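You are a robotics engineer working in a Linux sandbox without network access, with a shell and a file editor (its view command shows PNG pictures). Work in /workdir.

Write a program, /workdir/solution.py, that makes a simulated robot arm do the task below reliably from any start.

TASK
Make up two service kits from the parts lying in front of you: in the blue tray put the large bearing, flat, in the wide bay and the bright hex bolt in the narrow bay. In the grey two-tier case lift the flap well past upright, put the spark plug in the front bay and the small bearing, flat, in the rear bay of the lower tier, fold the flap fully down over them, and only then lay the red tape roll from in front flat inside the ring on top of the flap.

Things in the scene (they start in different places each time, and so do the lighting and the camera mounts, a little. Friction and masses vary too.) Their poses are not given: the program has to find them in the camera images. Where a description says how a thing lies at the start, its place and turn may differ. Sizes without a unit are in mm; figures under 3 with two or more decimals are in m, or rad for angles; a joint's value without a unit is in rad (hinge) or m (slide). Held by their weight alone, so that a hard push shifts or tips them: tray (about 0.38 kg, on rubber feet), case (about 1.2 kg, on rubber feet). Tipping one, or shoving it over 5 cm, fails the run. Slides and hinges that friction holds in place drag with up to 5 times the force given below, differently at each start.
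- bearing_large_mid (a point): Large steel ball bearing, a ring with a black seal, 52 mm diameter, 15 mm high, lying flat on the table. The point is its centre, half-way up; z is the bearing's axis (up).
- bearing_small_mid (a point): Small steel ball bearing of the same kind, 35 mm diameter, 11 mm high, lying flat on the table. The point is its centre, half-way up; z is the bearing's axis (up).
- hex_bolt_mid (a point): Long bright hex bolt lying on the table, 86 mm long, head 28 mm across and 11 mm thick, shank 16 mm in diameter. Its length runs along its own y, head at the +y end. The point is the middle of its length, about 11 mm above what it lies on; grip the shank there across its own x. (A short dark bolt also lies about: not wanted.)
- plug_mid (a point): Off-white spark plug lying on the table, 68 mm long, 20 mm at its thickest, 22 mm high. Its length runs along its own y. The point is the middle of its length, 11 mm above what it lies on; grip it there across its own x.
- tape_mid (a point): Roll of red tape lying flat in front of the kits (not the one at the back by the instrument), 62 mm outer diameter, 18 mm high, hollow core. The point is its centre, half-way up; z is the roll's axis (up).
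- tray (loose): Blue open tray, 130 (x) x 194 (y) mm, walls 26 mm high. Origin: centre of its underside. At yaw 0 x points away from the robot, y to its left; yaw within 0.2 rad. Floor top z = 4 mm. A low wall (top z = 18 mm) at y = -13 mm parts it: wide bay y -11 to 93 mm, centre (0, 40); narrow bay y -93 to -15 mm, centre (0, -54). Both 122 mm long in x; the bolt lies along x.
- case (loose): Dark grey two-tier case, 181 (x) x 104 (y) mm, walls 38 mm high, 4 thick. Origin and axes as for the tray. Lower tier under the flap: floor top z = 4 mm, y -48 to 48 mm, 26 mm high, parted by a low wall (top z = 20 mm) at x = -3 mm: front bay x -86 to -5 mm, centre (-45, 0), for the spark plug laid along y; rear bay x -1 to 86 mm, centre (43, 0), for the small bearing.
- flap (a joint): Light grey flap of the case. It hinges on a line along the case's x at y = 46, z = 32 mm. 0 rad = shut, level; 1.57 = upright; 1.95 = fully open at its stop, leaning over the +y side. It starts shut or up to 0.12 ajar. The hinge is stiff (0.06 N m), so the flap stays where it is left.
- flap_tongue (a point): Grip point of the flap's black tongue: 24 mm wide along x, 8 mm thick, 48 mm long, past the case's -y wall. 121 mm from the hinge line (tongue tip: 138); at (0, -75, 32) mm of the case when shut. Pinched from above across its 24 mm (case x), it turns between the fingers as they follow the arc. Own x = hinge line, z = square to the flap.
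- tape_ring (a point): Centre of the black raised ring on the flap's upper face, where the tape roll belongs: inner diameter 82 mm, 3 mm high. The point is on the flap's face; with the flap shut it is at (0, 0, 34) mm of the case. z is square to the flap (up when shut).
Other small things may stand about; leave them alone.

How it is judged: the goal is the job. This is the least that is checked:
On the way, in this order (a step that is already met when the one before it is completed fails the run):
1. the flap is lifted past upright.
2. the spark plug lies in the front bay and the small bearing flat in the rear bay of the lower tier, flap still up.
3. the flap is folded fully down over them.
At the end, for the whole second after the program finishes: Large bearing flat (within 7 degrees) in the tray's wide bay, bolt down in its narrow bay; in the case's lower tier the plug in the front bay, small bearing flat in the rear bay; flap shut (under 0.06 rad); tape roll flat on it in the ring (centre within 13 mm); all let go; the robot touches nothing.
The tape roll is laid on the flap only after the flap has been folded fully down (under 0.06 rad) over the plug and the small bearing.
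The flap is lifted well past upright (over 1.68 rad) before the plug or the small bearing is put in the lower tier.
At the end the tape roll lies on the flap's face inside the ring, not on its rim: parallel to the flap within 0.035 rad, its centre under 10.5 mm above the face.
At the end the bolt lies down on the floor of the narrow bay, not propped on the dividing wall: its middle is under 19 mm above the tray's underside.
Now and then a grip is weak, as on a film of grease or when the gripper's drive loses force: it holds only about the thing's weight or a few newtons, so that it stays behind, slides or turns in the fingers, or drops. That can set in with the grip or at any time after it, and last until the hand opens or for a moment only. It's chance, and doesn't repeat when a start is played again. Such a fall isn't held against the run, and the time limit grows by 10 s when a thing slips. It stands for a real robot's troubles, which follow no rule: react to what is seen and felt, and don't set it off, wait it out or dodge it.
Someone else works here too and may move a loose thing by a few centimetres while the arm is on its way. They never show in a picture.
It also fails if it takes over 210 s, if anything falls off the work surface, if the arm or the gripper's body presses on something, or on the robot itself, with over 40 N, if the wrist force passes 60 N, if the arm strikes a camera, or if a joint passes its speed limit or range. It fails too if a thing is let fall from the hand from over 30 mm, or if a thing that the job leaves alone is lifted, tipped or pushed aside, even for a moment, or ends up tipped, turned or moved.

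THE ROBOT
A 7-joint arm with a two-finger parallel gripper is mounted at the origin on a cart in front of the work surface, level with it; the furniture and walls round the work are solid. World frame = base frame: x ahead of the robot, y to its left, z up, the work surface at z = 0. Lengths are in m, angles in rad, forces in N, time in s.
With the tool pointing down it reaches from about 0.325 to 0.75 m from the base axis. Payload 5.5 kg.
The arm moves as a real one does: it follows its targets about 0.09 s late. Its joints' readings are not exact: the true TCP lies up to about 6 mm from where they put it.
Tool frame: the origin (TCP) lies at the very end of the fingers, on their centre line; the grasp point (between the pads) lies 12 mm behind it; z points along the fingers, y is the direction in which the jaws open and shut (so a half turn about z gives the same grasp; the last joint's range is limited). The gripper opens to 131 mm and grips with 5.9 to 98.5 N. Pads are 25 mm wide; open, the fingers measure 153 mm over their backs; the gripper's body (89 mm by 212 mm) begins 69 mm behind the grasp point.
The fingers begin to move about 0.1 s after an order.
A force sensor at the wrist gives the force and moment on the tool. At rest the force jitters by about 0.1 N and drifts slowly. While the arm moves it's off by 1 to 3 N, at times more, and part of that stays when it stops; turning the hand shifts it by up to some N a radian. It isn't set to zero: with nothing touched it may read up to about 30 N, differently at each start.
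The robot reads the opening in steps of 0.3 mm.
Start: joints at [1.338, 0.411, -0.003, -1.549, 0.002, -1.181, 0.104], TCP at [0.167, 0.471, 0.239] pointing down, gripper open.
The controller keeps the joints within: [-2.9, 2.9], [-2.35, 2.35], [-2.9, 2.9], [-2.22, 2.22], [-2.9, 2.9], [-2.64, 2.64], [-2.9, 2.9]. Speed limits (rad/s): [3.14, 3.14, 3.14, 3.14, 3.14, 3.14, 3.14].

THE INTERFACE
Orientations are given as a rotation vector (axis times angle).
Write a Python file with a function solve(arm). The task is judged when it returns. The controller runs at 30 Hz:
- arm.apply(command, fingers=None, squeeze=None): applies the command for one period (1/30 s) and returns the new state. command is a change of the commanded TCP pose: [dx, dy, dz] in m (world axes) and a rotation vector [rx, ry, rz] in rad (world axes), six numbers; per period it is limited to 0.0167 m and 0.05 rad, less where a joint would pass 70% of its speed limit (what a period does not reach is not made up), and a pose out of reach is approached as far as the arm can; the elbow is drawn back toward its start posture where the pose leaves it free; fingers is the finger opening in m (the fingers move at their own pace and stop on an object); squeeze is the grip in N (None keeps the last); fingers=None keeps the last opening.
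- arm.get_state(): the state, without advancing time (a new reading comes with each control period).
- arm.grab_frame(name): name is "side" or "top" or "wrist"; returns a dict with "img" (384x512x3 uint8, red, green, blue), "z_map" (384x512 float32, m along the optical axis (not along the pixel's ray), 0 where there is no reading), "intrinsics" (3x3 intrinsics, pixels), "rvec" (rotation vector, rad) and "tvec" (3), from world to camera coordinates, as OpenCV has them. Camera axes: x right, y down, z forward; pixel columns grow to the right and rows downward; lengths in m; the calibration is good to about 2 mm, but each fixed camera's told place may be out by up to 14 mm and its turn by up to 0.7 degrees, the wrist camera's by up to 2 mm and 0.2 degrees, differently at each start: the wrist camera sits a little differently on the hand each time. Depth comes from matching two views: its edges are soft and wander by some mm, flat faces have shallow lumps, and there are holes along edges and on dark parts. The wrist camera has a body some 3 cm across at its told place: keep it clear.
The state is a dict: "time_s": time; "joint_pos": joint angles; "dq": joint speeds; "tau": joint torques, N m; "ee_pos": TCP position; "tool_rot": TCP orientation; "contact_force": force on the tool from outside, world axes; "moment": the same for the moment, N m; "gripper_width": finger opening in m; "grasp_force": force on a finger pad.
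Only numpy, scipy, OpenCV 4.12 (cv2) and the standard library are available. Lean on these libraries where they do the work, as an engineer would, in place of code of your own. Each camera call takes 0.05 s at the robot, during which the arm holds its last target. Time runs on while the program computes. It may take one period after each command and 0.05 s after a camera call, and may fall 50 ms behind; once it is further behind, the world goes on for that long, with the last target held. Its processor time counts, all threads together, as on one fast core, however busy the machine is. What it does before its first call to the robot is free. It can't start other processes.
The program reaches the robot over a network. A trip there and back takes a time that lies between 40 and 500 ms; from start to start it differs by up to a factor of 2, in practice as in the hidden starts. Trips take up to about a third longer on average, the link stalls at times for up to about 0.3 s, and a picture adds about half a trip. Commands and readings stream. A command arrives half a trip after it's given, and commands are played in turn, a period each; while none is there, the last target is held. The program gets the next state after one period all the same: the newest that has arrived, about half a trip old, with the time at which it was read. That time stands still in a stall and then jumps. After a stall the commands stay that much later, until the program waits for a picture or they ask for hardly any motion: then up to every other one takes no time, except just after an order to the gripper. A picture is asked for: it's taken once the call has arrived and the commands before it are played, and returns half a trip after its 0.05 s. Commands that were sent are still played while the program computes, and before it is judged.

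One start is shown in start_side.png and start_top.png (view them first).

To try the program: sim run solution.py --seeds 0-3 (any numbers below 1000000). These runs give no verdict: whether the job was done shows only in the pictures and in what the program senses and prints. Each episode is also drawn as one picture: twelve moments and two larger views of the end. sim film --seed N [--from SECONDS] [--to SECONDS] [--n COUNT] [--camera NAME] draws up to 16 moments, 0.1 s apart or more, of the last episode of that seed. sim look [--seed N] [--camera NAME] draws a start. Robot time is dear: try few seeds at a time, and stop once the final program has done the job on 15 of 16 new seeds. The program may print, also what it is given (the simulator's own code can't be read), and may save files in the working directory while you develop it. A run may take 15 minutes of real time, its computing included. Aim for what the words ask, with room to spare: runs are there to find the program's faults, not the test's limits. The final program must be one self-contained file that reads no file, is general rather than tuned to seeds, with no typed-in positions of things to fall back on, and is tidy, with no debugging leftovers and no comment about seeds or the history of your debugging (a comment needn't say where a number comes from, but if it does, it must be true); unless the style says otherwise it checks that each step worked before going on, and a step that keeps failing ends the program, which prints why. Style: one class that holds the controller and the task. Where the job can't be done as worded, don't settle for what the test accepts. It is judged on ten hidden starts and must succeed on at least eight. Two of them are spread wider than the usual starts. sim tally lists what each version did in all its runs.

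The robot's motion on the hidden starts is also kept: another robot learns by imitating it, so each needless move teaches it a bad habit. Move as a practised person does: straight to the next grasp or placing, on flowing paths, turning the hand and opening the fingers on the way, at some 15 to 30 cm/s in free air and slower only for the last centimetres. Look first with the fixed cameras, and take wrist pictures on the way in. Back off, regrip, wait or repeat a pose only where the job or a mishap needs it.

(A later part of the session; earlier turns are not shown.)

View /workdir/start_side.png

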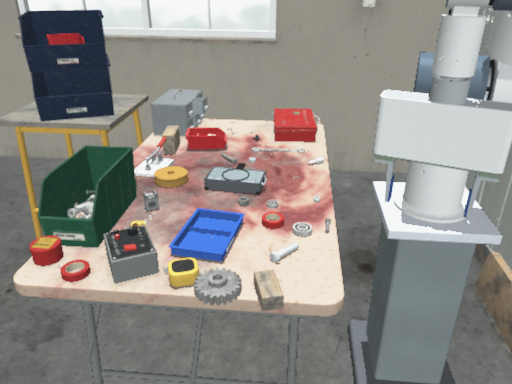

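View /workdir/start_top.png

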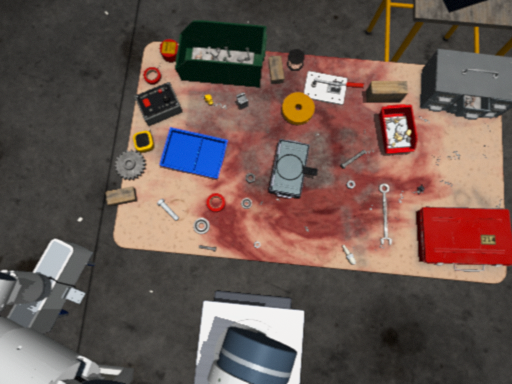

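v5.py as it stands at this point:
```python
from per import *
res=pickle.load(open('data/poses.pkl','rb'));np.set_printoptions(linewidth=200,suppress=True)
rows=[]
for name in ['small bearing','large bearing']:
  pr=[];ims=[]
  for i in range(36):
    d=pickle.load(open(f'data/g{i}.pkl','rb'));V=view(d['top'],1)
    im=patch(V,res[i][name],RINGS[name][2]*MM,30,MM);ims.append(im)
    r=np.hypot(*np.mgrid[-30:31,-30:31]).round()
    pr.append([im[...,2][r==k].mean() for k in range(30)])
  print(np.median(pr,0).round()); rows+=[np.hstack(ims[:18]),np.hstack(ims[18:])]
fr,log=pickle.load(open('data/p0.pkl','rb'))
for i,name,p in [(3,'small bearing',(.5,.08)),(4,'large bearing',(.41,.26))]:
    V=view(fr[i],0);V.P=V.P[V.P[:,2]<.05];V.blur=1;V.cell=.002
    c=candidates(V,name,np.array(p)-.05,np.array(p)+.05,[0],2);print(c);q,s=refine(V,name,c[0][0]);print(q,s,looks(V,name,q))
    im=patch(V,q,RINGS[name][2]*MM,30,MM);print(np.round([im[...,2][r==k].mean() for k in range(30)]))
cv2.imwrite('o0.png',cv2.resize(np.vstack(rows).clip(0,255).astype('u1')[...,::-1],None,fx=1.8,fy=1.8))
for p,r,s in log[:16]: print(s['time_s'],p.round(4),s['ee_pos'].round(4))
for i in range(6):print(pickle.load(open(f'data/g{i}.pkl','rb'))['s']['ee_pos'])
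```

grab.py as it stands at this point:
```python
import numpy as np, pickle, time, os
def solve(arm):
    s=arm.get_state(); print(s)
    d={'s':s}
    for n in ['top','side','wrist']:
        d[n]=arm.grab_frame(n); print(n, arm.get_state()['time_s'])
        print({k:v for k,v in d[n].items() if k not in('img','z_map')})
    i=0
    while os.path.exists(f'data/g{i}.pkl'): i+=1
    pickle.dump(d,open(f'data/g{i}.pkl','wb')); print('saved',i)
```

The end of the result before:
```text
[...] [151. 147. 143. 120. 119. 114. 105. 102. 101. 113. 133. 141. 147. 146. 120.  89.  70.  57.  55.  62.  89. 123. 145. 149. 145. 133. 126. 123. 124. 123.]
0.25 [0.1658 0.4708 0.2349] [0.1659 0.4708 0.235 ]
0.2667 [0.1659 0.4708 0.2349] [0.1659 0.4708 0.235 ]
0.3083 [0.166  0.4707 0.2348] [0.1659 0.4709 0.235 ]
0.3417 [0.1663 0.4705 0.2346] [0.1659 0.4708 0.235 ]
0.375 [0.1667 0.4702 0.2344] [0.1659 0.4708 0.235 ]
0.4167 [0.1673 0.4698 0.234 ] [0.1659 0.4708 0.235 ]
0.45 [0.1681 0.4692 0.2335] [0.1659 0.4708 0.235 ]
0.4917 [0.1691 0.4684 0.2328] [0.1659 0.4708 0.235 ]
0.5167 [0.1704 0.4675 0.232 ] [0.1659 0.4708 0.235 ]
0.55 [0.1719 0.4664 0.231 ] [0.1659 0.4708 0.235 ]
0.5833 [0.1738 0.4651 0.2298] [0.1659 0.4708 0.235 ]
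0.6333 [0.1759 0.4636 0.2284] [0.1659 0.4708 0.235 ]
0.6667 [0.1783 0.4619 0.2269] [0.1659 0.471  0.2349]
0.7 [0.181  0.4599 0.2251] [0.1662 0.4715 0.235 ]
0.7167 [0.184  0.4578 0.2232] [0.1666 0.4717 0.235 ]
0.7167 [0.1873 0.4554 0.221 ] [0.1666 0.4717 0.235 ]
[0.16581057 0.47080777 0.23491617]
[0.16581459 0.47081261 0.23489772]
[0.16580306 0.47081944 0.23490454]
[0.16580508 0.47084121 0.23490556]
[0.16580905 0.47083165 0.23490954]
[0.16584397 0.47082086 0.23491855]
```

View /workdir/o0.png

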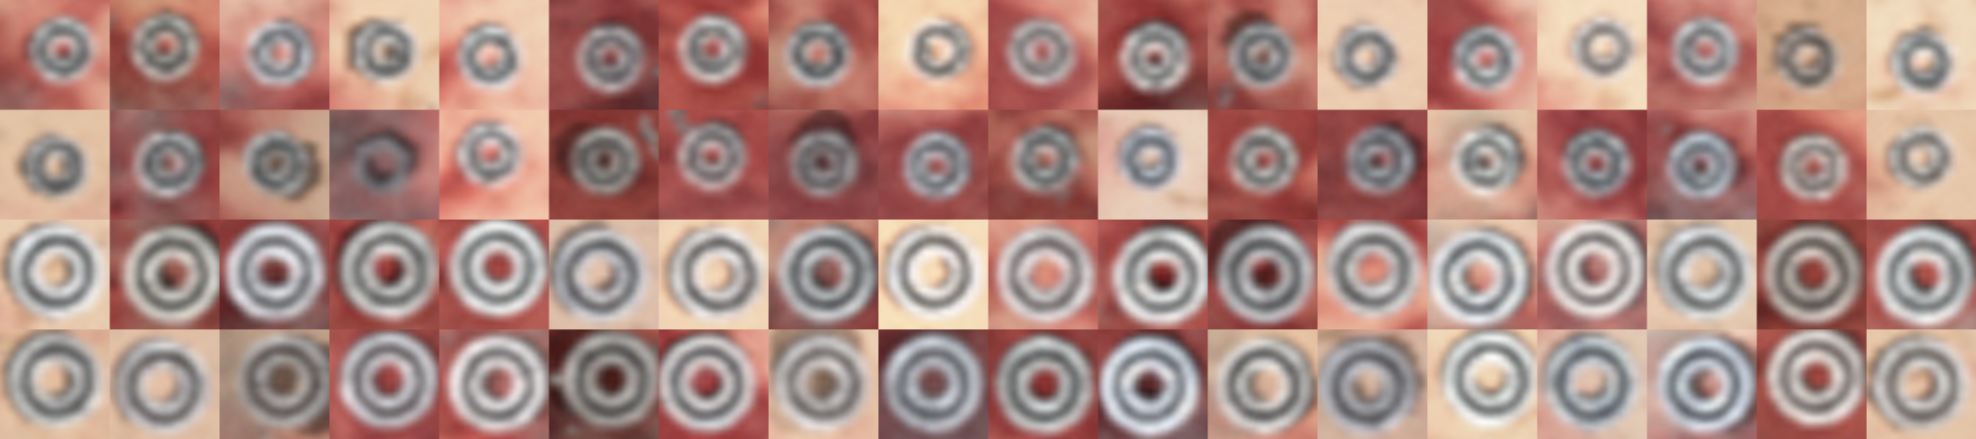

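```bash
cd /workdir; cat > solution.py <<'E'
"""Make up two service kits: a blue tray and a two-tier case with a flap.

The top camera finds everything roughly; a wrist picture on the way in to each grasp and
placing gives the exact pose, and one more as the fingers open checks the result. Things are
recognised by matching their height profiles to the depth picture.

A thing's pose is (x, y, yaw). A hand pose is (x, y, height above the table, yaw, pitch); the
hand frame has its origin at the TCP, z up the fingers, x towards the wrist camera and y along
the jaws. The bolt and the plug lie along their own x, heavy end at +x.
"""
from functools import lru_cache
from itertools import product
from types import SimpleNamespace

import cv2
import numpy as np
from scipy import ndimage
from scipy.optimize import least_squares
from scipy.spatial import cKDTree
from scipy.spatial.transform import Rotation

MM = 1e-3
RATE = 30
UP = np.array([0, 0, 1.0, 0, 0])

# Shapes in mm. Rings: inner radius, outer radius, height. Seals: radii of the inner race, the
# black seal and the outer race. Rods: cylinders as (from x, to x, radius, height of the axis).
RINGS = {"large bearing": (9.5, 26, 15), "small bearing": (5.5, 17.5, 11),
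         "tape roll": (18.5, 31, 18)}
SEALS = {"large bearing": (12, 17.5, 23), "small bearing": (6.5, 11, 15.5)}
RODS = {"bolt": [(-43, -18, 8, 8.7), (-18, 7, 8, 10), (7, 32, 8, 11.3), (32, 43, 13, 12.5)],
        "plug": [(-34, -22, 4, 9), (-22, -1, 6, 9), (-1, 15, 10, 10), (15, 27, 9, 9.5),
                 (27, 34, 7, 9.5)]}
KITS = ("case", "tray")

# width: between the jaws; mid: height of the centre; tip: fingertip height for the grasp;
# balance: grasp point along the part's x; lean: most the hand may pitch; spot, play, along:
# place in the kit, how far from it the centre may lie, and a rod's direction there.
PARTS = {
    "tape roll": SimpleNamespace(width=0.062, length=0.062, mid=0.009, tip=0.007, balance=0.0,
                                 lean=0.0, kit="case", spot=(0, 0), play=(0.007, 0.007),
                                 along=None),
    "large bearing": SimpleNamespace(width=0.052, length=0.052, mid=0.0075, tip=0.004, balance=0.0,
                                     lean=0.3, kit="tray", spot=(0, 0.040), play=(0.037, 0.028),
                                     along=None),
    "bolt": SimpleNamespace(width=0.016, length=0.086, mid=0.0105, tip=0.004, balance=0.004,
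                            lean=0.5, kit="tray", spot=(0, -0.054), play=(0.025, 0.030),
                            along=0.0),
    "plug": SimpleNamespace(width=0.020, length=0.068, mid=0.010, tip=0.004, balance=0.004,
                            lean=0.5, kit="case", spot=(-0.045, 0), play=(0.031, 0.020),
                            along=np.pi / 2),
    "small bearing": SimpleNamespace(width=0.035, length=0.035, mid=0.0055, tip=0.003, balance=0.0,
                                     lean=0.3, kit="case", spot=(0.043, 0), play=(0.028, 0.032),
                                     along=None),
}

HINGE_Y, HINGE_Z = 0.046, 0.032
TONGUE_RADIUS, TONGUE_WIDTH, TONGUE_BITE = 0.121, 0.024, 0.010
FLAP_OPEN, FLAP_SHUT = 1.86, -0.008

START = np.array([0.167, 0.471, 0.239])     # the controller's target before the first command
REACH = (0.335, 0.80)
WRIST_RANGE = 2.55                          # hand yaw either side of the arm's own direction
HOVER = 0.085                               # fingertip height for the wrist pictures
SPEED, TURN_SPEED, ARC_SPEED, TOUCH_SPEED = 0.27, 1.3, 0.15, 0.045
SQUEEZE, TONGUE_SQUEEZE, LOOSE_SQUEEZE = 35.0, 14.0, 8.0
BUMP_FORCE = 12.0
TRIES = 5


def turn(angle):
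    c, s = np.cos(angle), np.sin(angle)
    return np.array([[c, -s], [s, c]])


def to_local(pose, xy):
    return (np.asarray(xy) - pose[:2]) @ turn(pose[2])


def to_world(pose, xy):
    return np.asarray(xy) @ turn(pose[2]).T + pose[:2]


def hand_axes(pose):
    return Rotation.from_euler("ZY", np.asarray(pose)[..., 3:5])


@lru_cache(maxsize=None)
def shape(name, blur=0.0):
    """A thing seen from above, on a 1 mm grid about its origin: its height, its silhouette and
    its footprint with a rim of table round it."""
    if blur:
        sharp = shape(name)
        return SimpleNamespace(height=cv2.GaussianBlur(sharp.height, (0, 0), blur), area=sharp.area,
                               solid=cv2.GaussianBlur(sharp.solid, (0, 0), blur))
    x, y = np.mgrid[-140:141, -140:141].astype(float)
    h = np.zeros_like(x)

    def box(half_x, half_y):
        return (abs(x) <= half_x) & (abs(y) <= half_y)

    if name in RINGS:
        inner, outer, top = RINGS[name]
        h[(np.hypot(x, y) >= inner) & (np.hypot(x, y) <= outer)] = top
    elif name in RODS:
        for start, end, radius, axis in RODS[name]:
            on = (x >= start) & (x <= end) & (abs(y) <= radius)
            h[on] = axis + np.sqrt(radius ** 2 - y[on] ** 2)
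    elif name == "tray":
        h[box(67, 99)] = 26
        h[box(60, 92)] = 4
        h[box(60, 92) & (abs(y + 13) <= 2)] = 18
    elif name == "case":
        h[box(91, 52)] = 38
        h[box(86, 47)] = 34
        h[box(12, 92) & (y < -42)] = 36
    else:
        h[box(91, 52)] = 38
        h[box(86, 47)] = 4
        h[box(2, 47) & (x <= 0) | box(5, 47) & (x <= -1)] = 20
        h[box(14, 52) & (y < -47)] = 28
    area = ndimage.distance_transform_edt(~ndimage.binary_fill_holes(h > 0)) <= 7
    half = int(np.hypot(x, y)[area].max()) + 1
    crop = np.s_[140 - half:141 + half, 140 - half:141 + half]
    return SimpleNamespace(height=np.float32(h[crop] * MM), solid=np.float32(h[crop] > 0),
                           area=np.float32(area[crop]))


def sample(grid, xy):
    """Values of a shape's grid at points given in the shape's own frame."""
    index = np.moveaxis(np.asarray(xy) / MM + len(grid) // 2, -1, 0)
    return ndimage.map_coordinates(grid, index, order=1)


def rasterise(points, corner, size, cell):
    """Mean height of the points in each cell of a grid, and which cells hold any."""
    index = np.rint((points[:, :2] - corner) / cell).astype(int)
    inside = ((index >= 0) & (index < size)).all(1)
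    flat = np.ravel_multi_index(index[inside].T, size)
    count = np.bincount(flat, minlength=np.prod(size))
    height = np.bincount(flat, points[inside, 2], np.prod(size)) / np.maximum(count, 1)
    return np.float32(height.reshape(size)), np.float32(count.reshape(size) > 0)


def thin(points, cell):
    """The highest point of each cell of a horizontal grid."""
    points = points[np.argsort(-points[:, 2])]
    key = np.floor(points[:, :2] / cell) @ [4096, 1]
    return points[np.unique(key, return_index=True)[1]]


class KitPacker:
    """The arm's controller and the kit-making task."""

    def __init__(self, arm):
        cv2.setNumThreads(1)
        for name, blur in product([*PARTS, *KITS, "open case"], (1.5, 3.0)):
            shape(name, blur)
        self.arm = arm
        self.state = arm.get_state()
        x_axis = Rotation.from_rotvec(self.state["tool_rot"]).apply([1, 0, 0])
        self.pose = np.r_[START, np.arctan2(x_axis[1], x_axis[0]), 0.0]    # as commanded
        self.home = self.pose.copy()
        self.opening = self.state["gripper_width"]
        self.table = np.zeros(3)        # the table's plane in the arm's own coordinates
        self.level = 0.0                # that plane's height under the hand
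        self.things = {}                # name -> pose
        self.rough = set()              # things that only the top camera has seen
        self.top_errors = []            # wrist camera's places less the top camera's
        self.top_shift = np.zeros(2)
        self.clutter = np.empty((0, 3))
        self.bare_spots = np.empty((0, 2))
        self.flap = 0.0
        self.held = None
        self.packed = set()

    # ------------------------------------------------------------------ the job

    def run(self):
        try:
            self.survey()
            self.transfer("large bearing")
            self.transfer("bolt")
            for name in ("plug", "small bearing"):
                if self.hemmed_in(name):
                    self.transfer(name, aside=True)
            self.swing_flap(FLAP_OPEN)
            for name in ("plug", "small bearing"):
                self.transfer(name)
            self.swing_flap(FLAP_SHUT)
            self.transfer("tape roll")
            self.follow(self.timed(np.linspace(self.pose, self.pose + 0.08 * UP, 20), leave=True))
            self.say("both kits are made up")
        except RuntimeError as reason:
            self.say(f"stopped: {reason}")

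    def say(self, text):
        print(f"[{self.state['time_s']:5.1f} s] {text}")

    def transfer(self, name, aside=False):
        """Put a part in its place, or aside on bare table, fetching it again after a mishap."""
        for attempt in range(TRIES):
            view, seen = self.approach(name, careful=attempt > 0)
            if self.in_place(name, seen) and not aside:
                break
            if self.flap > 1 and self.hemmed_in(name):
                self.say(f"the open flap bars the way to the {name}")
                self.swing_flap(FLAP_SHUT)
                self.transfer(name, aside=True)
                self.swing_flap(FLAP_OPEN)
            elif self.pick(name, view, seen) and self.place(name, aside):
                break
        else:
            raise RuntimeError(f"the {name} is not in place after {TRIES} tries")
        if not aside:
            self.packed.add(name)
        self.say(f"{name} {'set aside, clear of the flap' if aside else 'in place'}")

    def approach(self, name, careful):
        """Bring the hand over a part and locate it there with the wrist camera."""
        wrong = []
        for _ in range(2 * TRIES):
            pose = self.things[name]
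            floor = self.floor_at(pose[:2])
            hover, opening, _ = self.plan_grasp(name, pose, floor, self.obstacles(but=name))
            hover[2] = floor + HOVER
            self.travel(hover, opening)
            view = self.look()
            for kit in KITS:
                if careful and np.hypot(*(self.things[kit][:2] - hover[:2])) < 0.13:
                    self.locate_kit(view, kit)
            seen = self.locate_part(view, name, 0.06) or self.locate_part(view, name, 0.18)
            if seen is None:
                self.say(f"the {name} is not where expected")
                self.search(name, wrong)
                wrong.append(self.things[name][:2])
                continue
            self.update(name, seen.pose)
            moved = np.hypot(*(seen.pose[:2] - pose[:2]))
            if moved < (0.003 if careful else 0.045):     # a dropped part must have come to rest
                return view, seen
        raise RuntimeError(f"the {name} cannot be found")

    def pick(self, name, view, seen):
        """Go down from the picture's pose and close the fingers on a part."""
        near = self.raised_points(view, seen.pose[:2], name, seen.pose)
        obstacles = np.vstack([near, self.obstacles(but=name, tall=True)])
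        grasp, opening, room = self.plan_grasp(name, seen.pose, seen.floor + max(seen.lift, 0),
                                               obstacles, seen.slope)
        if room < 0.0005:
            self.say(f"no room for the fingers round the {name}")
            return False
        if not self.travel(grasp, opening, land=0.03, but=name):
            self.say(f"the fingers met something on the way down to the {name}")
            return False
        self.fingers(0.0, SQUEEZE, 0.4)
        self.held = name
        return True

    def place(self, name, aside):
        """Carry the held part to its place, set it down and check how it lies."""
        part = PARTS[name]
        spot = self.free_spot() if aside else None
        grip = SimpleNamespace(centre=np.array([0, 0, part.mid - part.tip]), pitch=-self.pose[4])
        for _ in range(TRIES):
            hover = self.plan_release(name, grip, spot)
            hover[2] += HOVER
            if self.flap > 1:
                hover[:2] += turn(self.things["case"][2]) @ [0, -0.015]
            if not self.travel(hover):
                return self.note_drop(name)
            view = self.look()
            grip = self.measure_grip(view, name)
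            if grip is None:
                return self.note_drop(name)
            if not aside and not self.locate_kit(view, part.kit):
                self.search(part.kit)
                continue
            if name == "tape roll" and self.flap > 0.05:
                raise RuntimeError("the flap has come up again under the tape roll")
            release = self.plan_release(name, grip, spot)
            if abs(release[4] + grip.pitch) > 0.12:       # let it pivot level as it touches down
                self.fingers(0.0, LOOSE_SQUEEZE, 0.0)
            if self.travel(release, land=0.04):
                break
            if self.grip_lost():
                return self.note_drop(name)
            self.say(f"the {name} met something on the way down")
        else:
            raise RuntimeError(f"the {name} cannot be set down")
        self.held = None
        self.fingers(self.state["gripper_width"] + 0.014, None, 0.2)
        self.things[name][:2] = self.pose[:2]
        seen = self.locate_part(self.look(level=False), name, 0.03)
        if seen is not None:
            self.update(name, seen.pose)
            if aside or self.in_place(name, seen):
                return True
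        self.say(f"the {name} does not lie as it should")
        return False

    def note_drop(self, name):
        self.say(f"the {name} slipped from the fingers")
        self.held = None
        self.things[name][:2] = self.last_held_at
        return False

    def in_place(self, name, seen):
        part = PARTS[name]
        off = to_local(self.things[part.kit], seen.pose[:2]) - part.spot
        right_tier = (seen.floor > 0.02) == (name == "tape roll")
        flat = seen.lift < 0.004 and np.hypot(*seen.slope) < (0.15 if name in RODS else 0.07)
        return bool((abs(off) < part.play).all() and right_tier and flat)

    def swing_flap(self, goal):
        """Pinch the tongue and follow its arc until the flap stands at the goal angle."""
        def arrived():
            return self.flap > 1.75 if goal > 1 else self.flap < 0.035

        for _ in range(TRIES):
            hover = self.tongue_pose(self.flap) + 0.075 * UP
            hover[2] = max(hover[2], 0.12)
            self.travel(hover, TONGUE_WIDTH + 0.022)
            if not self.locate_kit(self.look(), "case"):
                self.search("case")
                continue
            if arrived():
                break
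            if not self.travel(self.tongue_pose(self.flap), land=0.035, but="case"):
                self.say("the fingers met something on the way down to the tongue")
                continue
            self.fingers(0.0, TONGUE_SQUEEZE, 0.4)
            arc = np.array([self.tongue_pose(a) for a in np.linspace(self.flap, goal, 60)])
            self.follow(self.timed(arc, ARC_SPEED, arrive=True),
                        lambda: self.state["gripper_width"] < TONGUE_WIDTH / 2 or self.bumped(25))
            self.fingers(TONGUE_WIDTH + 0.016, None, 0.2)
            self.flap = self.measure_flap(self.look(level=False))
            if arrived():
                break
            self.say(f"the flap stayed behind at {self.flap:.2f} rad")
        else:
            raise RuntimeError(f"the flap does not reach {goal:.2f} rad")
        self.say(f"flap {'open' if goal > 1 else 'shut'} at {self.flap:.2f} rad")

    # ------------------------------------------------------------------ planning

    def tongue_pose(self, angle):
        """Hand pose that holds the tongue, with the camera on the side away from the hinge."""
        case = self.things["case"]
        xy = to_world(case, [0, HINGE_Y - TONGUE_RADIUS * np.cos(angle)])
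        z = HINGE_Z + TONGUE_RADIUS * np.sin(angle) - TONGUE_BITE
        return np.r_[xy, z, case[2] - np.pi / 2, 0.0]

    def yaw_choices(self, xy, axis):
        """Hand yaws within the wrist's range: along an axis, or any if there is none."""
        yaws = (self.pose[3] + np.arange(-20, 21) * np.pi / 12 if axis is None
                else axis + np.arange(-4, 5) * np.pi)
        return yaws[abs(yaws - np.arctan2(xy[1], xy[0])) < WRIST_RANGE]

    def cheapest(self, options, obstacles, wanted):
        """Of (cost, hand pose, opening), the best once too little room is counted as a cost."""
        best = (np.inf, None, None, None)
        for cost, pose, opening in sorted(options, key=lambda option: option[0]):
            if cost >= best[0]:
                break
            room = self.clearance([pose, pose + 0.04 * UP], opening, obstacles)
            cost += 10 * max(1 - room / wanted, 0) ** 2 + 10 * (room < 0.002)
            if cost < best[0]:
                best = (cost, pose, opening, room)
        return best[1:]

    def plan_grasp(self, name, pose, floor, obstacles, slope=(0, 0)):
        """The hand pose and opening for a part that ask least turning and leave enough room."""
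        part = PARTS[name]
        xy = to_world(pose, [part.balance, 0])
        kit_yaw = self.things[part.kit][2]
        leans = np.unique(np.array([-1, -0.5, 0, 0.5, 1]) * part.lean)
        options = []
        for yaw, pitch, gap in product(self.yaw_choices(xy, pose[2] if name in RODS else None),
                                       leans, (0.011, 0.005)):
            cost = abs(yaw - self.pose[3]) + 5 * abs(pitch) + 1.5 * (gap < 0.01)
            if part.kit == "case" and name != "tape roll":
                cost += 0.9 * abs(yaw - (kit_yaw - np.pi / 2)) + 4 * (pitch < -0.3)
            if np.hypot(*slope) > 0.1:                    # jaws on the level sides of a tilted part
                cost += 15 * abs((turn(pose[2] - yaw) @ slope)[1])
            tip = xy - turn(yaw) @ [0.004 * np.sin(pitch), 0]
            z = floor + part.tip + 0.010 * abs(np.sin(pitch))
            options.append((cost, np.r_[tip, z, yaw, pitch], part.width + 2 * gap))
        near = np.hypot(*(obstacles[:, :2] - xy).T) < np.where(obstacles[:, 2] > 0.045, 0.2, 0.08)
        return self.cheapest(options, obstacles[near & (obstacles[:, 2] > floor + 0.002)], 0.008)

    def plan_release(self, name, grip, spot):
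        """The hand pose that sets the held part level on its place, or on a given spot."""
        part = PARTS[name]
        axis = None
        if spot is None:
            kit = self.things[part.kit]
            spot = to_world(kit, part.spot)
            axis = None if part.along is None else kit[2] + part.along
        floor = self.floor_at(spot)
        level = 0.0 if abs(grip.pitch) < 0.06 else np.clip(-grip.pitch, -0.5, 0.5)
        options = []
        for yaw, pitch in product(self.yaw_choices(spot, axis), {level, level / 2, 0.0}):
            pose = np.r_[spot, floor + part.mid + 0.001, yaw, pitch]
            pose[:3] -= hand_axes(pose).apply(grip.centre)
            pose[2] = max(pose[2], floor + 0.002 + 0.010 * abs(np.sin(pitch)))
            cost = abs(yaw - self.pose[3]) + 10 * abs(pitch - level)
            if self.flap > 1 and np.sin(yaw - self.things["case"][2]) > -0.9:
                cost += 20                                # camera on the side away from the flap
            options.append((cost, pose, part.width + 0.014))
        obstacles = self.obstacles(but=name)
        near = np.hypot(*(obstacles[:, :2] - spot).T) < np.where(obstacles[:, 2] > 0.045, 0.2, 0.08)
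        return self.cheapest(options, obstacles[near & (obstacles[:, 2] > floor + 0.005)], 0.010)[0]

    def hemmed_in(self, name):
        """Whether the open flap leaves the hand no way to grasp a part."""
        pose = self.things[name]
        flap = self.flap_points(self.flap if self.flap > 1 else FLAP_OPEN)
        room = self.plan_grasp(name, pose, self.floor_at(pose[:2]), flap)[2]
        return room < (0.002 if self.flap > 1 else 0.005)

    def free_spot(self):
        """The nearest patch of bare table well away from the flap."""
        spots = self.bare_spots + self.top_shift
        room = cKDTree(self.obstacles(but=self.held)[:, :2]).query(spots)[0]
        to_flap = cKDTree(self.flap_points(FLAP_OPEN)[:, :2]).query(spots)[0]
        spots = spots[(room > 0.06) & (to_flap > 0.14)]
        if not len(spots):
            raise RuntimeError("no bare table to set a part aside on")
        return spots[np.hypot(*(spots - self.pose[:2]).T).argmin()]

    def floor_at(self, xy):
        """Height of what a part at this place lies on."""
        if (abs(to_local(self.things["tray"], xy)) < (0.065, 0.097)).all():
            return 0.004
        local = to_local(self.things["case"], xy)
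        if (abs(local) < (0.090, 0.052)).all():
            return 0.004 if self.flap > 0.3 else 0.034 + self.flap * (HINGE_Y - local[1])
        return 0.0

    def shape_name(self, name):
        return "open case" if name == "case" and self.flap > 0.3 else name

    def flap_points(self, angle):
        x, r = np.mgrid[-88:89:8, 2:139:8].reshape(2, -1) * MM
        x, r = np.array([x, r])[:, (r < 0.099) | (abs(x) < 0.017)]
        xy = to_world(self.things["case"], np.c_[x, HINGE_Y - r * np.cos(angle)])
        return np.c_[xy, HINGE_Z + r * np.sin(angle)]

    def obstacles(self, but=None, tall=False):
        """Points on everything that stands on the table."""
        clouds = [self.clutter + np.r_[self.top_shift, 0]]
        for name, pose in self.things.items():
            if name != but:
                height = ndimage.maximum_filter(shape(self.shape_name(name)).height, 3)[::4, ::4]
                cells = np.argwhere(height > 0.005)
                xy = to_world(pose, (4 * cells - len(shape(self.shape_name(name)).height) // 2) * MM)
                floor = 0.0 if name in KITS else self.floor_at(pose[:2])
                clouds.append(np.c_[xy, floor + height[tuple(cells.T)]])
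        if but != "case":
            clouds.append(self.flap_points(self.flap))
        points = np.vstack(clouds)
        return points[points[:, 2] > 0.045] if tall else points

    def clearance(self, poses, opening, points, load=None):
        """Least distance from the points to the hand, and to its load, over some hand poses."""
        if not len(points):
            return 1.0
        poses = np.asarray(poses)
        local = (points - poses[:, None, :3]) @ hand_axes(poses).as_matrix()
        local[..., 1] = abs(local[..., 1])
        # centre, half size and the allowance it gets; all are symmetric about the hand's x-z plane
        boxes = [((0, opening / 2 + 0.006, 0.04), (0.0125, 0.006, 0.04), 0.0),     # fingers
                 ((0, 0, 0.19), (0.0445, 0.106, 0.109), 0.006),                    # body
                 ((0.07, 0, 0.19), (0.028, 0.03, 0.028), 0.006)]                   # camera
        if load is not None:
            boxes.append(((0, 0, 0.005), (PARTS[load].length / 2, opening / 2, 0.012), 0.0))
        least = np.inf
        for centre, half, allowance in boxes:
            out = abs(local - centre) - half
            deepest = out.max(-1).min()
            gap = deepest if deepest < 0 else np.sqrt((np.maximum(out, 0) ** 2).sum(-1).min())
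            least = min(least, gap - allowance)
        return least

    def arch(self, start, end, opening, but):
        """The shortest of a family of smooth curves between two hand poses that keeps clear."""
        span = end[:2] - start[:2]
        distance = np.hypot(*span)
        side = np.r_[-span[1], span[0], 0, 0, 0] / max(distance, MM)
        t = np.linspace(0, 1, 41)[:, None]
        curves = []
        for lift, swerve in product((0, 0.03, 0.06, 0.1, 0.15, 0.21), (0, -0.08, 0.08, -0.16, 0.16)):
            a, b = start + swerve * side, end + swerve * side
            cruise = min(a[2], b[2]) + min(0.25 * distance, 0.06) + lift
            a[2], b[2] = max(a[2], cruise), max(b[2], cruise)
            curves.append((1 - t) ** 3 * start + 3 * t * (1 - t) * ((1 - t) * a + t * b) + t ** 3 * end)
        curves.sort(key=lambda c: np.linalg.norm(np.diff(c[:, :3], axis=0), axis=1).sum())
        points = self.obstacles(but=but or self.held)
        points = points[points[:, 2] > min(start[2], end[2]) - 0.03]
        points = points[cKDTree(curves[0][:, :2]).query(points[:, :2])[0] < 0.26]
        points = thin(points, 0.008)
        wanted = min(0.018, self.clearance([start, end], opening, points, self.held) - 0.002)
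        nearest = min(REACH[0], np.hypot(*start[:2]), np.hypot(*end[:2]))
        farthest = max(REACH[1] - 0.06, np.hypot(*start[:2]), np.hypot(*end[:2]))
        best = (-np.inf, curves[0])
        for curve in curves:
            radius = np.hypot(curve[:, 0], curve[:, 1])
            if radius.min() < nearest - 0.002 or radius.max() > farthest + 0.002:
                continue
            room = self.clearance(curve[2:-2:2], opening, points, self.held)
            if room >= wanted:
                return curve
            best = max(best, (room, curve), key=lambda option: option[0])
        return best[1]

    # ------------------------------------------------------------------ motion

    def travel(self, goal, opening=None, land=0.0, but=None):
        """Move to a hand pose in one sweep, leaving any contact and landing straight up and down.
        Returns False if the held part is lost or the hand is stopped short."""
        rise = 0.0 if land else self.rise_needed()
        if not land:
            goal = self.lifted_clear(goal, opening or self.opening)
        start = self.pose + rise * UP
        end = goal + min(land, max(self.pose[2] - goal[2], 0)) * UP
        width = PARTS[self.held].width if self.held else opening or self.opening
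        path = np.vstack([np.linspace(self.pose, start, 10), self.arch(start, end, width, but),
                          np.linspace(end, goal, 10)])
        if land and opening is not None:
            self.fingers(opening, None, 0.0)
        steps = self.timed(path, leave=rise > 0, arrive=land > 0)
        done = self.follow(steps, lambda: self.grip_lost() or (land and self.bumped(BUMP_FORCE)),
                           opening, clear_at=start[2] - 0.005)
        if done or self.grip_lost():
            return not self.grip_lost()
        # Stopped by contact: take the pressure off, and accept it if it is the floor itself.
        touch = self.pose.copy()
        touch[2] = max(self.state["ee_pos"][2] - self.level + 0.001, touch[2])
        self.follow(np.linspace(self.pose, touch, 5)[1:])
        return touch[2] - goal[2] < 0.006

    def rise_needed(self):
        """How far the fingers must go straight up to be out from among things."""
        points = self.obstacles(but=self.held)
        near = points[np.hypot(*(points[:, :2] - self.pose[:2]).T) < 0.06, 2]
        near = near[near < self.pose[2] + 0.045]
        return max(max(near.max(initial=0), 0.02) + 0.016 - self.pose[2], 0.0)

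    def lifted_clear(self, pose, opening):
        """A pose in the air, raised as far as it takes to keep the hand off tall things."""
        points = self.obstacles(but=self.held, tall=True)
        points = points[np.hypot(*(points[:, :2] - pose[:2]).T) < 0.2]
        for lift in np.arange(0, 0.14, 0.02):
            if self.clearance([pose + lift * UP], opening, points) > 0.012:
                break
        return pose + lift * UP

    @staticmethod
    def timed(path, speed=SPEED, leave=False, arrive=False):
        """One pose per control period along a path, with smooth ramps, slow near contact."""
        step = np.diff(path, axis=0)
        length = np.linalg.norm(step[:, :3], axis=1)
        gone = np.cumsum(length) - length / 2
        limit = np.full(len(step), speed)
        if leave:
            limit = np.minimum(limit, 2 * TOUCH_SPEED + 5 * gone)
        if arrive:
            limit = np.minimum(limit, TOUCH_SPEED + 3.5 * (length.sum() - gone))
        duration = np.hypot(length / limit, np.linalg.norm(step[:, 3:], axis=1) / TURN_SPEED)
        times = np.r_[0, np.cumsum(duration + 1e-9)]
        ramp = 6
        ticks = np.arange(1 - ramp, times[-1] * RATE + ramp + 1) / RATE
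        poses = np.column_stack([np.interp(ticks, times, column) for column in path.T])
        window = np.hanning(2 * ramp + 3)[1:-1]
        return ndimage.convolve1d(poses, window / window.sum(), axis=0, mode="nearest")

    def follow(self, steps, alarm=lambda: False, opening=None, clear_at=0.0):
        """Stream poses to the arm, braking on an alarm. The opening is set once high enough."""
        self.rest_force = self.state["contact_force"]
        for i, pose in enumerate(steps):
            if opening is not None and pose[2] >= clear_at:
                self.opening = opening
            self.command(pose)
            if alarm():
                if self.grip_lost() and i + 1 < len(steps):
                    stride = steps[i + 1] - pose
                    for share in (0.8, 0.6, 0.4, 0.2):
                        self.command(self.pose + share * stride)
                return False
        return True

    def command(self, pose, squeeze=None):
        rotation = (hand_axes(pose) * hand_axes(self.pose).inv()).as_rotvec()
        self.state = self.arm.apply(np.r_[pose[:3] - self.pose[:3], rotation], self.opening, squeeze)
        self.pose = np.array(pose)
        if not self.grip_lost():
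            self.last_held_at = self.state["ee_pos"][:2]

    def fingers(self, opening, squeeze, wait):
        self.opening = opening
        for _ in range(max(round(wait * RATE), 1)):
            self.command(self.pose, squeeze)

    def grip_lost(self):
        return self.held is not None and self.state["gripper_width"] < 0.5 * PARTS[self.held].width

    def bumped(self, limit):
        return np.linalg.norm(self.state["contact_force"] - self.rest_force) > limit

    # ------------------------------------------------------------------ seeing

    def picture(self, camera, stride):
        """A frame, and its depth as world points without those that hang off steep edges."""
        frame = self.arm.grab_frame(camera)
        self.state = self.arm.get_state()
        depth, matrix = frame["z_map"], frame["intrinsics"]
        good = depth > 0
        if camera == "wrist":
            kernel = np.ones((3, 3), np.uint8)
            spread = cv2.dilate(depth, kernel) - cv2.erode(np.where(good, depth, 9), kernel)
            good &= spread < 0.04 * depth
        v, u = np.array(np.nonzero(good[::stride, ::stride])) * stride
        rays = np.c_[u, v, np.ones(len(u))] @ np.linalg.inv(matrix).T
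        axes = Rotation.from_rotvec(frame["rvec"]).as_matrix()
        points = (rays * depth[v, u, None] - frame["tvec"]) @ axes
        return SimpleNamespace(frame=frame, points=points, eye=-frame["tvec"] @ axes)

    @staticmethod
    def fit_table(points, bands):
        """The plane z = a x + b y + c through the table, by fits to ever narrower bands."""
        points = points[abs(points[:, 2]) < 0.035][::4]
        rows = np.c_[points[:, :2], np.ones(len(points))]
        plane = np.array([0, 0, np.percentile(points[:, 2], 40)])
        for band in bands:
            on = abs(points[:, 2] - rows @ plane) < band * MM
            plane = np.linalg.lstsq(rows[on], points[on, 2], rcond=None)[0]
        return plane

    def overview(self):
        """The top camera's view of the part of the table that is within reach."""
        view = self.picture("top", 1)
        x, y, z = view.points.T
        points = view.points[(x > 0.2) & (np.hypot(x, y) < REACH[1] + 0.15) & (z > -0.04)]
        view.plane = self.fit_table(points, (15, 10, 7, 5, 5))
        points[:, 2] -= points[:, :2] @ view.plane[:2] + view.plane[2]
        view.points, view.cell, view.blur = points, 0.004, 3.0
        return view

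    def look(self, level=True):
        """The wrist camera's view, the hand left out; it also tells how high the table is."""
        view = self.picture("wrist", 2)
        tcp = self.state["ee_pos"]
        if np.linalg.norm(tcp - self.pose[:3] - [0, 0, self.level]) > 0.012:     # at the end of reach
            self.pose[:3] = tcp - [0, 0, self.level]
        axes = Rotation.from_rotvec(self.state["tool_rot"]).as_matrix() * [1, -1, -1]
        local = (view.points - tcp) @ axes
        beside = abs(local[:, 1]) - self.state["gripper_width"] / 2
        fingers = ((abs(local[:, 0]) < 0.02) & (abs(beside - 0.007) < 0.011) & (local[:, 2] > -0.004))
        body = (local[:, 2] > 0.055) & (abs(local[:, 0]) < 0.05)
        load = ((beside < 0.008) & (abs(local[:, 0]) < 0.07) & (local[:, 2] > -0.04)
                & (self.held is not None))
        view.load = local[load & ~fingers & ~body]
        points = view.points[~(fingers | body | load)]
        if level:
            outside = np.ones(len(points), bool)
            for kit, half in (("tray", (0.08, 0.11)), ("case", (0.11, 0.07))):
                outside &= (abs(to_local(self.things[kit], points[:, :2])) > half).any(1)
            self.table = self.fit_table(points[outside], (6, 4, 2.5, 1.5, 1.5))
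            height = self.table @ np.r_[self.pose[:2], 1]
            self.pose[2] += self.level - height
            self.level = height
        slope = self.table[:2] if level else self.table[:2] * 0.5
        view.plane = np.r_[slope, self.level - slope @ self.pose[:2]]
        points[:, 2] -= points[:, :2] @ view.plane[:2] + view.plane[2]
        view.points, view.cell, view.blur = points, 0.003, 1.5
        return view

    @staticmethod
    def match(view, points, name, centre, reach, yaws, count):
        """The best few (pose, share of the shape's relief explained) within reach of a centre."""
        model, cell = shape(name, view.blur), view.cell
        half = int(len(model.height) // 2 * MM / cell) + 1
        margin = np.ceil(np.broadcast_to(reach, 2) / cell).astype(int) + half
        corner = centre - margin * cell
        height, known = rasterise(points, corner, 2 * margin + 1, cell)
        height = np.minimum(height, model.height.max() + np.float32(0.008))
        grid = np.moveaxis(np.mgrid[-half:half + 1, -half:half + 1], 0, -1) * cell
        scores = []
        for yaw in yaws:
            relief, area = (sample(layer, grid @ turn(yaw)) for layer in (model.height, model.area))
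            cross, surplus, seen = (cv2.matchTemplate(a, b, cv2.TM_CCORR) for a, b in (
                (height, area * relief), (height ** 2, area), (known, area * relief ** 2)))
            least = (0.3 if name not in PARTS else 0.5) * (area * relief ** 2).sum()
            scores.append((2 * cross - surplus) / np.maximum(seen, least))
        best, best_yaw = np.max(scores, 0), np.argmax(scores, 0)
        found = []
        for _ in range(count):
            i, j = np.unravel_index(best.argmax(), best.shape)
            found.append((np.r_[corner + (np.array([i, j]) + half) * cell, yaws[best_yaw[i, j]]],
                          float(best[i, j])))
            cv2.circle(best, (int(j), int(i)), int(0.022 / cell), -9, -1)
        return found

    @staticmethod
    def refine(view, points, name, pose, tilted=False):
        """Fit a shape to the points by least squares, if asked with its lift and slope."""
        model = shape(name, view.blur)
        points = points[(abs(points[:, :2] - pose[:2]) < len(model.area) // 2 * MM).all(1)]
        points = points[sample(model.area, to_local(pose, points[:, :2])) > 0.5]
        points = points[::len(points) // 1500 + 1]
        if len(points) < 30:
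            return SimpleNamespace(pose=pose, lift=0.0, slope=np.zeros(2), score=0.0)
        free = np.array([1, 1, name not in RINGS, tilted, tilted, tilted and name in RINGS], bool)

        def unpack(values):
            change = np.zeros(6)
            change[free] = values
            change *= (MM, MM, 0.02, MM, 0.03, 0.03)
            return pose + change[:3], max(change[3], -0.002), change[4:]

        def heights(values):
            at, lift, slope = unpack(values)
            local = to_local(at, points[:, :2])
            return sample(model.height, local) + sample(model.solid, local) * (lift + local @ slope)

        fit = least_squares(lambda values: (heights(values) - points[:, 2]) / MM, np.zeros(free.sum()),
                            loss="soft_l1", f_scale=2, max_nfev=15, xtol=1e-2, ftol=1e-3)
        expected = heights(fit.x)
        error = np.minimum(abs(expected - points[:, 2]), model.height.max())
        at, lift, slope = unpack(fit.x)
        return SimpleNamespace(pose=at, lift=lift, slope=slope,
                               score=1 - (error ** 2).sum() / max((expected ** 2).sum(), 1e-9))

    @staticmethod
    def colours(view, xy, height):
        """The picture's colours at a 2-D array of places, at a height above the table."""
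        frame = view.frame
        points = np.dstack([xy, xy @ view.plane[:2] + view.plane[2] + height])
        points = Rotation.from_rotvec(frame["rvec"]).apply(points.reshape(-1, 3)) + frame["tvec"]
        pixels = points @ frame["intrinsics"].T
        pixels = np.float32(pixels[:, :2] / pixels[:, 2:]).reshape(xy.shape)
        return cv2.remap(frame["img"], pixels, None, cv2.INTER_CUBIC) + 1.0

    def likeness(self, view, name, pose, floor=0.0):
        """How well the colours at a pose suit a thing, from about 0 to about 1."""
        model = shape(name)
        top = floor + model.height.max()
        if name in SEALS:       # a dark ring between two bright ones, nearly all the way round
            angles = np.linspace(0, 2 * np.pi, 16, endpoint=False)
            circle = np.c_[np.cos(angles), np.sin(angles)]
            centres = pose[:2] + np.mgrid[-7:8, -7:8].reshape(2, -1).T[:, None] * MM
            inner, seal, outer = (self.colours(view, centres + radius * MM * circle, top).mean(-1)
                                  for radius in SEALS[name])
            contrast = np.percentile(1 - seal / np.minimum(inner, outer), 30, axis=1).max()
            return float(np.clip(6 * contrast, 0, 1))
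        cells = np.argwhere(cv2.erode(model.solid, np.ones((3, 3))))[::7] - len(model.solid) // 2
        colour = np.median(self.colours(view, to_world(pose, cells * MM)[None], 0.8 * top)[0], 0)
        if name == "tape roll":
            return 1 - colour[1:].max() / colour[0]
        if name == "tray":
            return 1 - colour[0] / colour[2]
        if name == "case":
            return colour.min() / colour.max()
        return colour.min() / np.percentile(view.frame["img"][::4, ::4].min(2), 99)

    def spot(self, view, points, name, wrong=()):
        """The likeliest pose of a thing in the top camera's view, or None."""
        yaws = ([0.0] if name in RINGS else np.arange(20) * np.pi / 10 if name in RODS
                else np.arange(-4, 5) * 0.1)
        centre, reach = np.array([REACH[1] / 2 + 0.14, 0]), (REACH[1] / 2 - 0.14, 0.52)
        best = (0.0, None)
        for pose, score in self.match(view, points, self.shape_name(name), centre, reach, yaws,
                                      2 if name in KITS else 12):
            place = pose[:2] + self.top_shift
            if score > 0.3 and REACH[0] - 0.03 < np.hypot(*place) < REACH[1] and all(
                    np.hypot(*(place - other)) > 0.025 for other in wrong):
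                score += self.likeness(view, name, pose, 0.0 if name in KITS or not self.packed
                                       else self.floor_at(place))
                best = max(best, (score, pose), key=lambda option: option[0])
        if best[0] < 0.9:
            return None
        return self.refine(view, points, self.shape_name(name), best[1]).pose

    def survey(self):
        """Find every thing with the top camera, and map what else stands about."""
        view = self.overview()
        points = view.points
        corner, size, cell = np.array([0.2, -0.96]), (96, 240), 0.008
        height, known = rasterise(points, corner, size, cell)
        for name in (*KITS, *PARTS):
            pose = self.spot(view, points, name)
            if pose is None:
                raise RuntimeError(f"the top camera does not show the {name}")
            self.things[name] = pose
            self.rough.add(name)
            points = points[sample(shape(name).area, to_local(pose, points[:, :2])) < 0.5]
        bare = ndimage.binary_erosion((known > 0) & (height < 0.012), iterations=6)
        spots = corner + np.argwhere(bare) * cell
        self.bare_spots = spots[abs(np.hypot(*spots.T) - 0.5) < 0.1]
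        height, _ = rasterise(points, corner, size, cell)
        height = np.where(ndimage.uniform_filter(height, 2) > 0.006, height, 0)
        cells = np.argwhere(height > 0.007)
        self.clutter = np.c_[corner + cells * cell, height[tuple(cells.T)]]

    def search(self, name, wrong=()):
        """Find a thing again with the top camera, taking the arm out of its view if need be."""
        for parked in (False, True):
            if parked:
                self.travel(self.home)
            view = self.overview()
            points = view.points
            if name in PARTS:
                shift = np.r_[self.top_shift, 0]
                points = self.loose_points(points + shift, name) - shift
            pose = self.spot(view, points, name, wrong)
            if pose is not None:
                self.things[name] = pose + np.r_[self.top_shift, 0]
                return
        raise RuntimeError(f"no camera shows the {name}")

    def update(self, name, pose):
        """Take a pose from the wrist camera, and learn the top camera's error from it."""
        if name in self.rough:
            self.rough.remove(name)
            error = pose[:2] - self.things[name][:2] + self.top_shift
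            if np.hypot(*error) < 0.035:
                self.top_errors.append(error)
                shift = np.median(self.top_errors, 0)
                for other in self.rough:
                    self.things[other][:2] += shift - self.top_shift
                self.top_shift = shift
        for part in self.packed:
            if PARTS[part].kit == name:
                old, inside = self.things[name], self.things[part]
                self.things[part] = np.r_[to_world(pose, to_local(old, inside[:2])),
                                          inside[2] + pose[2] - old[2]]
        self.things[name] = pose.copy()

    def loose_points(self, points, name):
        """Points with heights above the kits' floors, without the kits' walls and packed parts."""
        points = points[points[:, 2] < 0.075].copy()
        for kit in KITS:
            relief = shape(self.shape_name(kit)).height
            local = to_local(self.things[kit], points[:, :2])
            high, low = (sample(spread(relief, np.ones((7, 7))), local)
                         for spread in (cv2.dilate, cv2.erode))
            wall = (high - low > 0.005) & (points[:, 2] < high + 0.004)
            points[:, 2] -= low
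            if kit == "case" and self.flap > 0.3:
                wall |= (abs(local[:, 0]) < 0.092) & (local[:, 1] > 0.04) & (points[:, 2] > 0.03)
            elif kit == "case":
                points[:, 2] -= (low > 0.03) * self.flap * (HINGE_Y - local[:, 1])
            points = points[~wall]
        for part in self.packed - {name}:
            if self.flap > 0.3 or PARTS[part].kit == "tray":
                local = to_local(self.things[part], points[:, :2])
                points = points[sample(shape(part, 3.0).solid, local) < 0.1]
        return points

    def locate_part(self, view, name, reach):
        """Find a part in a wrist view near where it is thought to be; None if it is not there."""
        centre = self.things[name][:2]
        points = view.points[(abs(view.points[:, :2] - centre) < reach + 0.06).all(1)]
        points = self.loose_points(points, name)
        yaws = [0.0] if name in RINGS else np.arange(24) * np.pi / 12
        for pose, score in self.match(view, points, name, centre, reach, yaws, 3):
            if score < 0.3:
                break
            seen = self.refine(view, points, name, pose, tilted=True)
            seen.floor = self.floor_at(seen.pose[:2])
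            if seen.score > 0.85 and (name in RODS or self.likeness(
                    view, name, seen.pose, seen.floor + seen.lift) > 0.5):
                return seen
        return None

    def locate_kit(self, view, name):
        """Update a kit's pose, and the flap's angle, from a wrist view. False if it is not seen."""
        if name == "case":
            self.flap = self.measure_flap(view)
        pose, model = self.things[name], self.shape_name(name)
        points = view.points[view.points[:, 2] < 0.056 - 0.012 * (model != "case")]
        yaws = pose[2] + np.arange(-4, 5) * 0.08
        pose, _ = self.match(view, points, model, pose[:2], 0.065, yaws, 1)[0]
        seen = self.refine(view, points, model, pose)
        if seen.score < 0.55:
            return False
        self.update(name, seen.pose)
        if name == "case":
            self.flap = self.measure_flap(view)
        return True

    def measure_flap(self, view):
        """The flap's angle: the commonest bearing, from the hinge, of points on its face."""
        x, y = to_local(self.things["case"], view.points[:, :2]).T
        out, up = HINGE_Y - y, view.points[:, 2] - HINGE_Z
        radius, bearing = np.hypot(out, up), np.arctan2(up, out)
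        plate = (abs(x) < 0.075) & (radius > 0.04) & (radius < 0.085)
        tongue = (abs(x) < 0.009) & (radius > 0.105) & (radius < 0.134)
        on = (plate | tongue) & (bearing > -0.02) & (bearing < 2.1)
        if on.sum() < 15:
            return self.flap
        eye = np.arctan2(view.eye[2] - HINGE_Z, HINGE_Y - to_local(self.things["case"], view.eye[:2])[1])
        half_thickness = np.where(tongue[on], 0.004, 0.002)
        angles = bearing[on] - np.sign(eye - bearing[on]) * half_thickness / radius[on]
        counts, edges = np.histogram(angles, np.arange(-0.2, 2.2, 0.04))
        mode = edges[np.convolve(counts, [1, 2, 1], "same").argmax()] + 0.02
        return float(np.median(angles[abs(angles - mode) < 0.08]))

    def measure_grip(self, view, name):
        """The held part's centre and pitch in the hand frame; None if the hand is empty."""
        part, relief = PARTS[name], shape(name).height
        points = view.load[abs(view.load[:, 1]) < (0.003 if name in RODS else 0.4 * part.width)]
        if self.grip_lost() or len(points) < 20:
            return None
        points = points[::len(points) // 400 + 1]
        fits = []
        for pitch, way in product(np.arange(-1.2, 1.21, 0.04), (1, -1) if name in RODS else (1,)):
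            x, z = (points[:, [0, 2]] @ turn(-pitch)).T
            middle = np.percentile(x, 99) - part.length / 2
            tops = sample(relief, np.c_[way * (x - middle), points[:, 1] * (name in RINGS)])
            floor = np.median(z - tops)
            fits.append((np.minimum(abs(z - tops - floor), 0.004).mean(), pitch, middle, floor))
        _, pitch, middle, floor = min(fits)
        x, z = turn(-pitch) @ [middle, floor + part.mid]
        return SimpleNamespace(centre=np.array([x, 0, z]), pitch=pitch)

    @staticmethod
    def raised_points(view, centre, name, pose):
        """What stands round a part in a wrist view, the part itself left out."""
        points = view.points[(abs(view.points[:, :2] - centre) < 0.09).all(1)]
        points = points[points[:, 2] > 0.005]
        points = points[sample(shape(name, 3.0).solid, to_local(pose, points[:, :2])) < 0.05]
        if len(points) > 5:
            points = points[cKDTree(points).query(points, 5)[0][:, -1] < 0.004]
        return thin(points, 0.003)


def solve(arm):
    KitPacker(arm).run()
E
cat > devtail.py <<'E'


import pickle as _pk, time as _t, os as _os
def solve(arm):
    log={'steps':[],'frames':[],'ev':[]}
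    class A:
        def get_state(s): return arm.get_state()
        def apply(s,c,f=None,q=None):
            st=arm.apply(c,f,q); log['steps'].append((np.array(c),f,k.pose.copy(),k.level,st)); return st
        def grab_frame(s,n):
            f=arm.grab_frame(n); st=arm.get_state()
            log['frames'].append((n,f,st,dict(pose=k.pose.copy(),level=k.level,table=k.table,things={a:b.copy() for a,b in k.things.items()},flap=k.flap,held=k.held,packed=set(k.packed),top_shift=k.top_shift))); return f
    k=KitPacker(A())
    def fmt(v):
        if isinstance(v,SimpleNamespace): return '{'+' '.join(f'{a}={fmt(b)}' for a,b in vars(v).items() if a not in('frame','points','load','eye','cell','blur'))+'}'
        if isinstance(v,(tuple,list)): return '('+', '.join(fmt(a) for a in v)+')'
        if isinstance(v,np.ndarray): return str(np.round(v,4).tolist()) if v.size<8 else f'<{len(v)}>'
        if isinstance(v,(float,np.floating)): return f'{v:.3f}'
        return str(v)
    def wrap(n):
        g=getattr(k,n)
        def w(*a,**kw):
            t=_t.process_time(); r=g(*a,**kw)
            log['ev'].append(f"{k.state['time_s']:6.2f} {n} {[x for x in a if isinstance(x,str)]} -> {fmt(r)} [{(_t.process_time()-t)*1e3:.0f}ms]"); return r
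        setattr(k,n,w)
    for n in 'refine likeness measure_flap measure_grip plan_grasp plan_release look arch locate_part locate_kit say hemmed_in'.split(): wrap(n)
    HOOK(k)
    try: k.run()
    finally:
        tag=''.join(f'{v*1000:.0f}_' for v in log['frames'][0][1]['tvec'])
        _pk.dump(log,open(f'data/r{tag}.pkl','wb')); open(f'data/r{tag}.txt','w').write('\n'.join(log['ev'])); print('log',f'data/r{tag}')
def HOOK(k): pass
E
cat > offtop.py <<'E'
import pickle,time,numpy as np,solution as S
old=pickle.load(open('data/poses.pkl','rb'))
for i in range(36):
    d=pickle.load(open(f'data/g{i}.pkl','rb'))
    class A:
        get_state=lambda s:d['s']
        grab_frame=lambda s,n:d[n]
    k=S.KitPacker(A()); L=[]; g=k.likeness
    def lk(v,n,p,f=0):
        r=g(v,n,p,f); L.append((n,r)); return r
    k.likeness=lk
    t=time.process_time();k.survey();t=time.process_time()-t
    out=[]
    for n in ['plug','small bearing']:
        p,o,r=k.plan_grasp(n,k.things[n],0,k.flap_points(1.86)); 
        if p[4] or r<.01: out.append((n,p[3:].round(2),round(r,3),k.hemmed_in(n)))
    print(i,round(t,2),[n for n in k.things if np.hypot(*(k.things[n]-old[i][n])[:2])>.01],np.round(sorted([r for n,r in L if n=='small bearing'])[::-1][:3],2),out,len(k.clutter),len(k.bare_spots))
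E
python3 offtop.py
```

```text
0 0.55 [] [0.94 0.04 0.  ] [] 2283 1449
1 0.51 [] [0.85 0.15 0.07] [] 2469 1411
2 0.53 [] [1.   0.03 0.  ] [] 2313 1395
3 0.51 [] [0.65 0.41 0.09] [] 2266 1405
4 0.52 [] [0.94 0.   0.  ] [] 2446 1320
5 0.51 [] [0.66 0.01 0.  ] [('plug', array([1.67, 0.5 ]), np.float64(0.022), np.False_)] 2325 1517
6 0.5 [] [0.56 0.04 0.01] [('plug', array([-1.59,  0.25]), np.float64(0.025), np.False_)] 2448 1410
7 0.5 [] [1.   0.25 0.02] [] 2371 1280
8 0.5 [] [0.93 0.06 0.05] [] 2383 922
9 0.5 [] [0.74 0.09 0.03] [] 2385 1158
10 0.5 [] [0.51 0.21 0.07] [] 2253 1219
11 0.52 [] [1.   0.01 0.  ] [] 2504 1322
12 0.51 [] [1.  0.1 0. ] [] 2382 1386
13 0.52 [] [0.9  0.07 0.01] [] 2381 1239
14 0.52 [] [1.   0.01 0.  ] [('plug', array([1.58, 0.5 ]), np.float64(-0.006), np.True_)] 2337 990
15 0.51 [] [0.93 0.02 0.01] [] 2286 1400
16 0.53 [] [0.84 0.05 0.  ] [] 2428 1485
17 0.53 [] [0.98 0.07 0.01] [] 2380 1508
18 0.54 [] [0.95 0.02 0.  ] [] 2331 1596
19 0.53 [] [0.81 0.05 0.01] [('plug', array([-1.57,  0.  ]), np.float64(0.007), np.False_)] 2339 1321
20 0.56 [] [0.83 0.01 0.  ] [] 2414 1608
21 0.53 ['small bearing'] [0.94 0.33 0.  ] [] 2323 1465
22 0.52 [] [0.8 0.  0. ] [] 2375 1524
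23 0.52 [] [0.56 0.16 0.06] [] 2356 1325
24 0.53 [] [0.8 0.  0. ] [] 2388 1548
Traceback (most recent call last):
  File "/workdir/offtop.py", line 12, in <module>
    t=time.process_time();k.survey();t=time.process_time()-t
                          ~~~~~~~~^^
  File "/workdir/solution.py", line 794, in survey
    raise RuntimeError(f"the top camera does not show the {name}")
RuntimeError: the top camera does not show the small bearing
```

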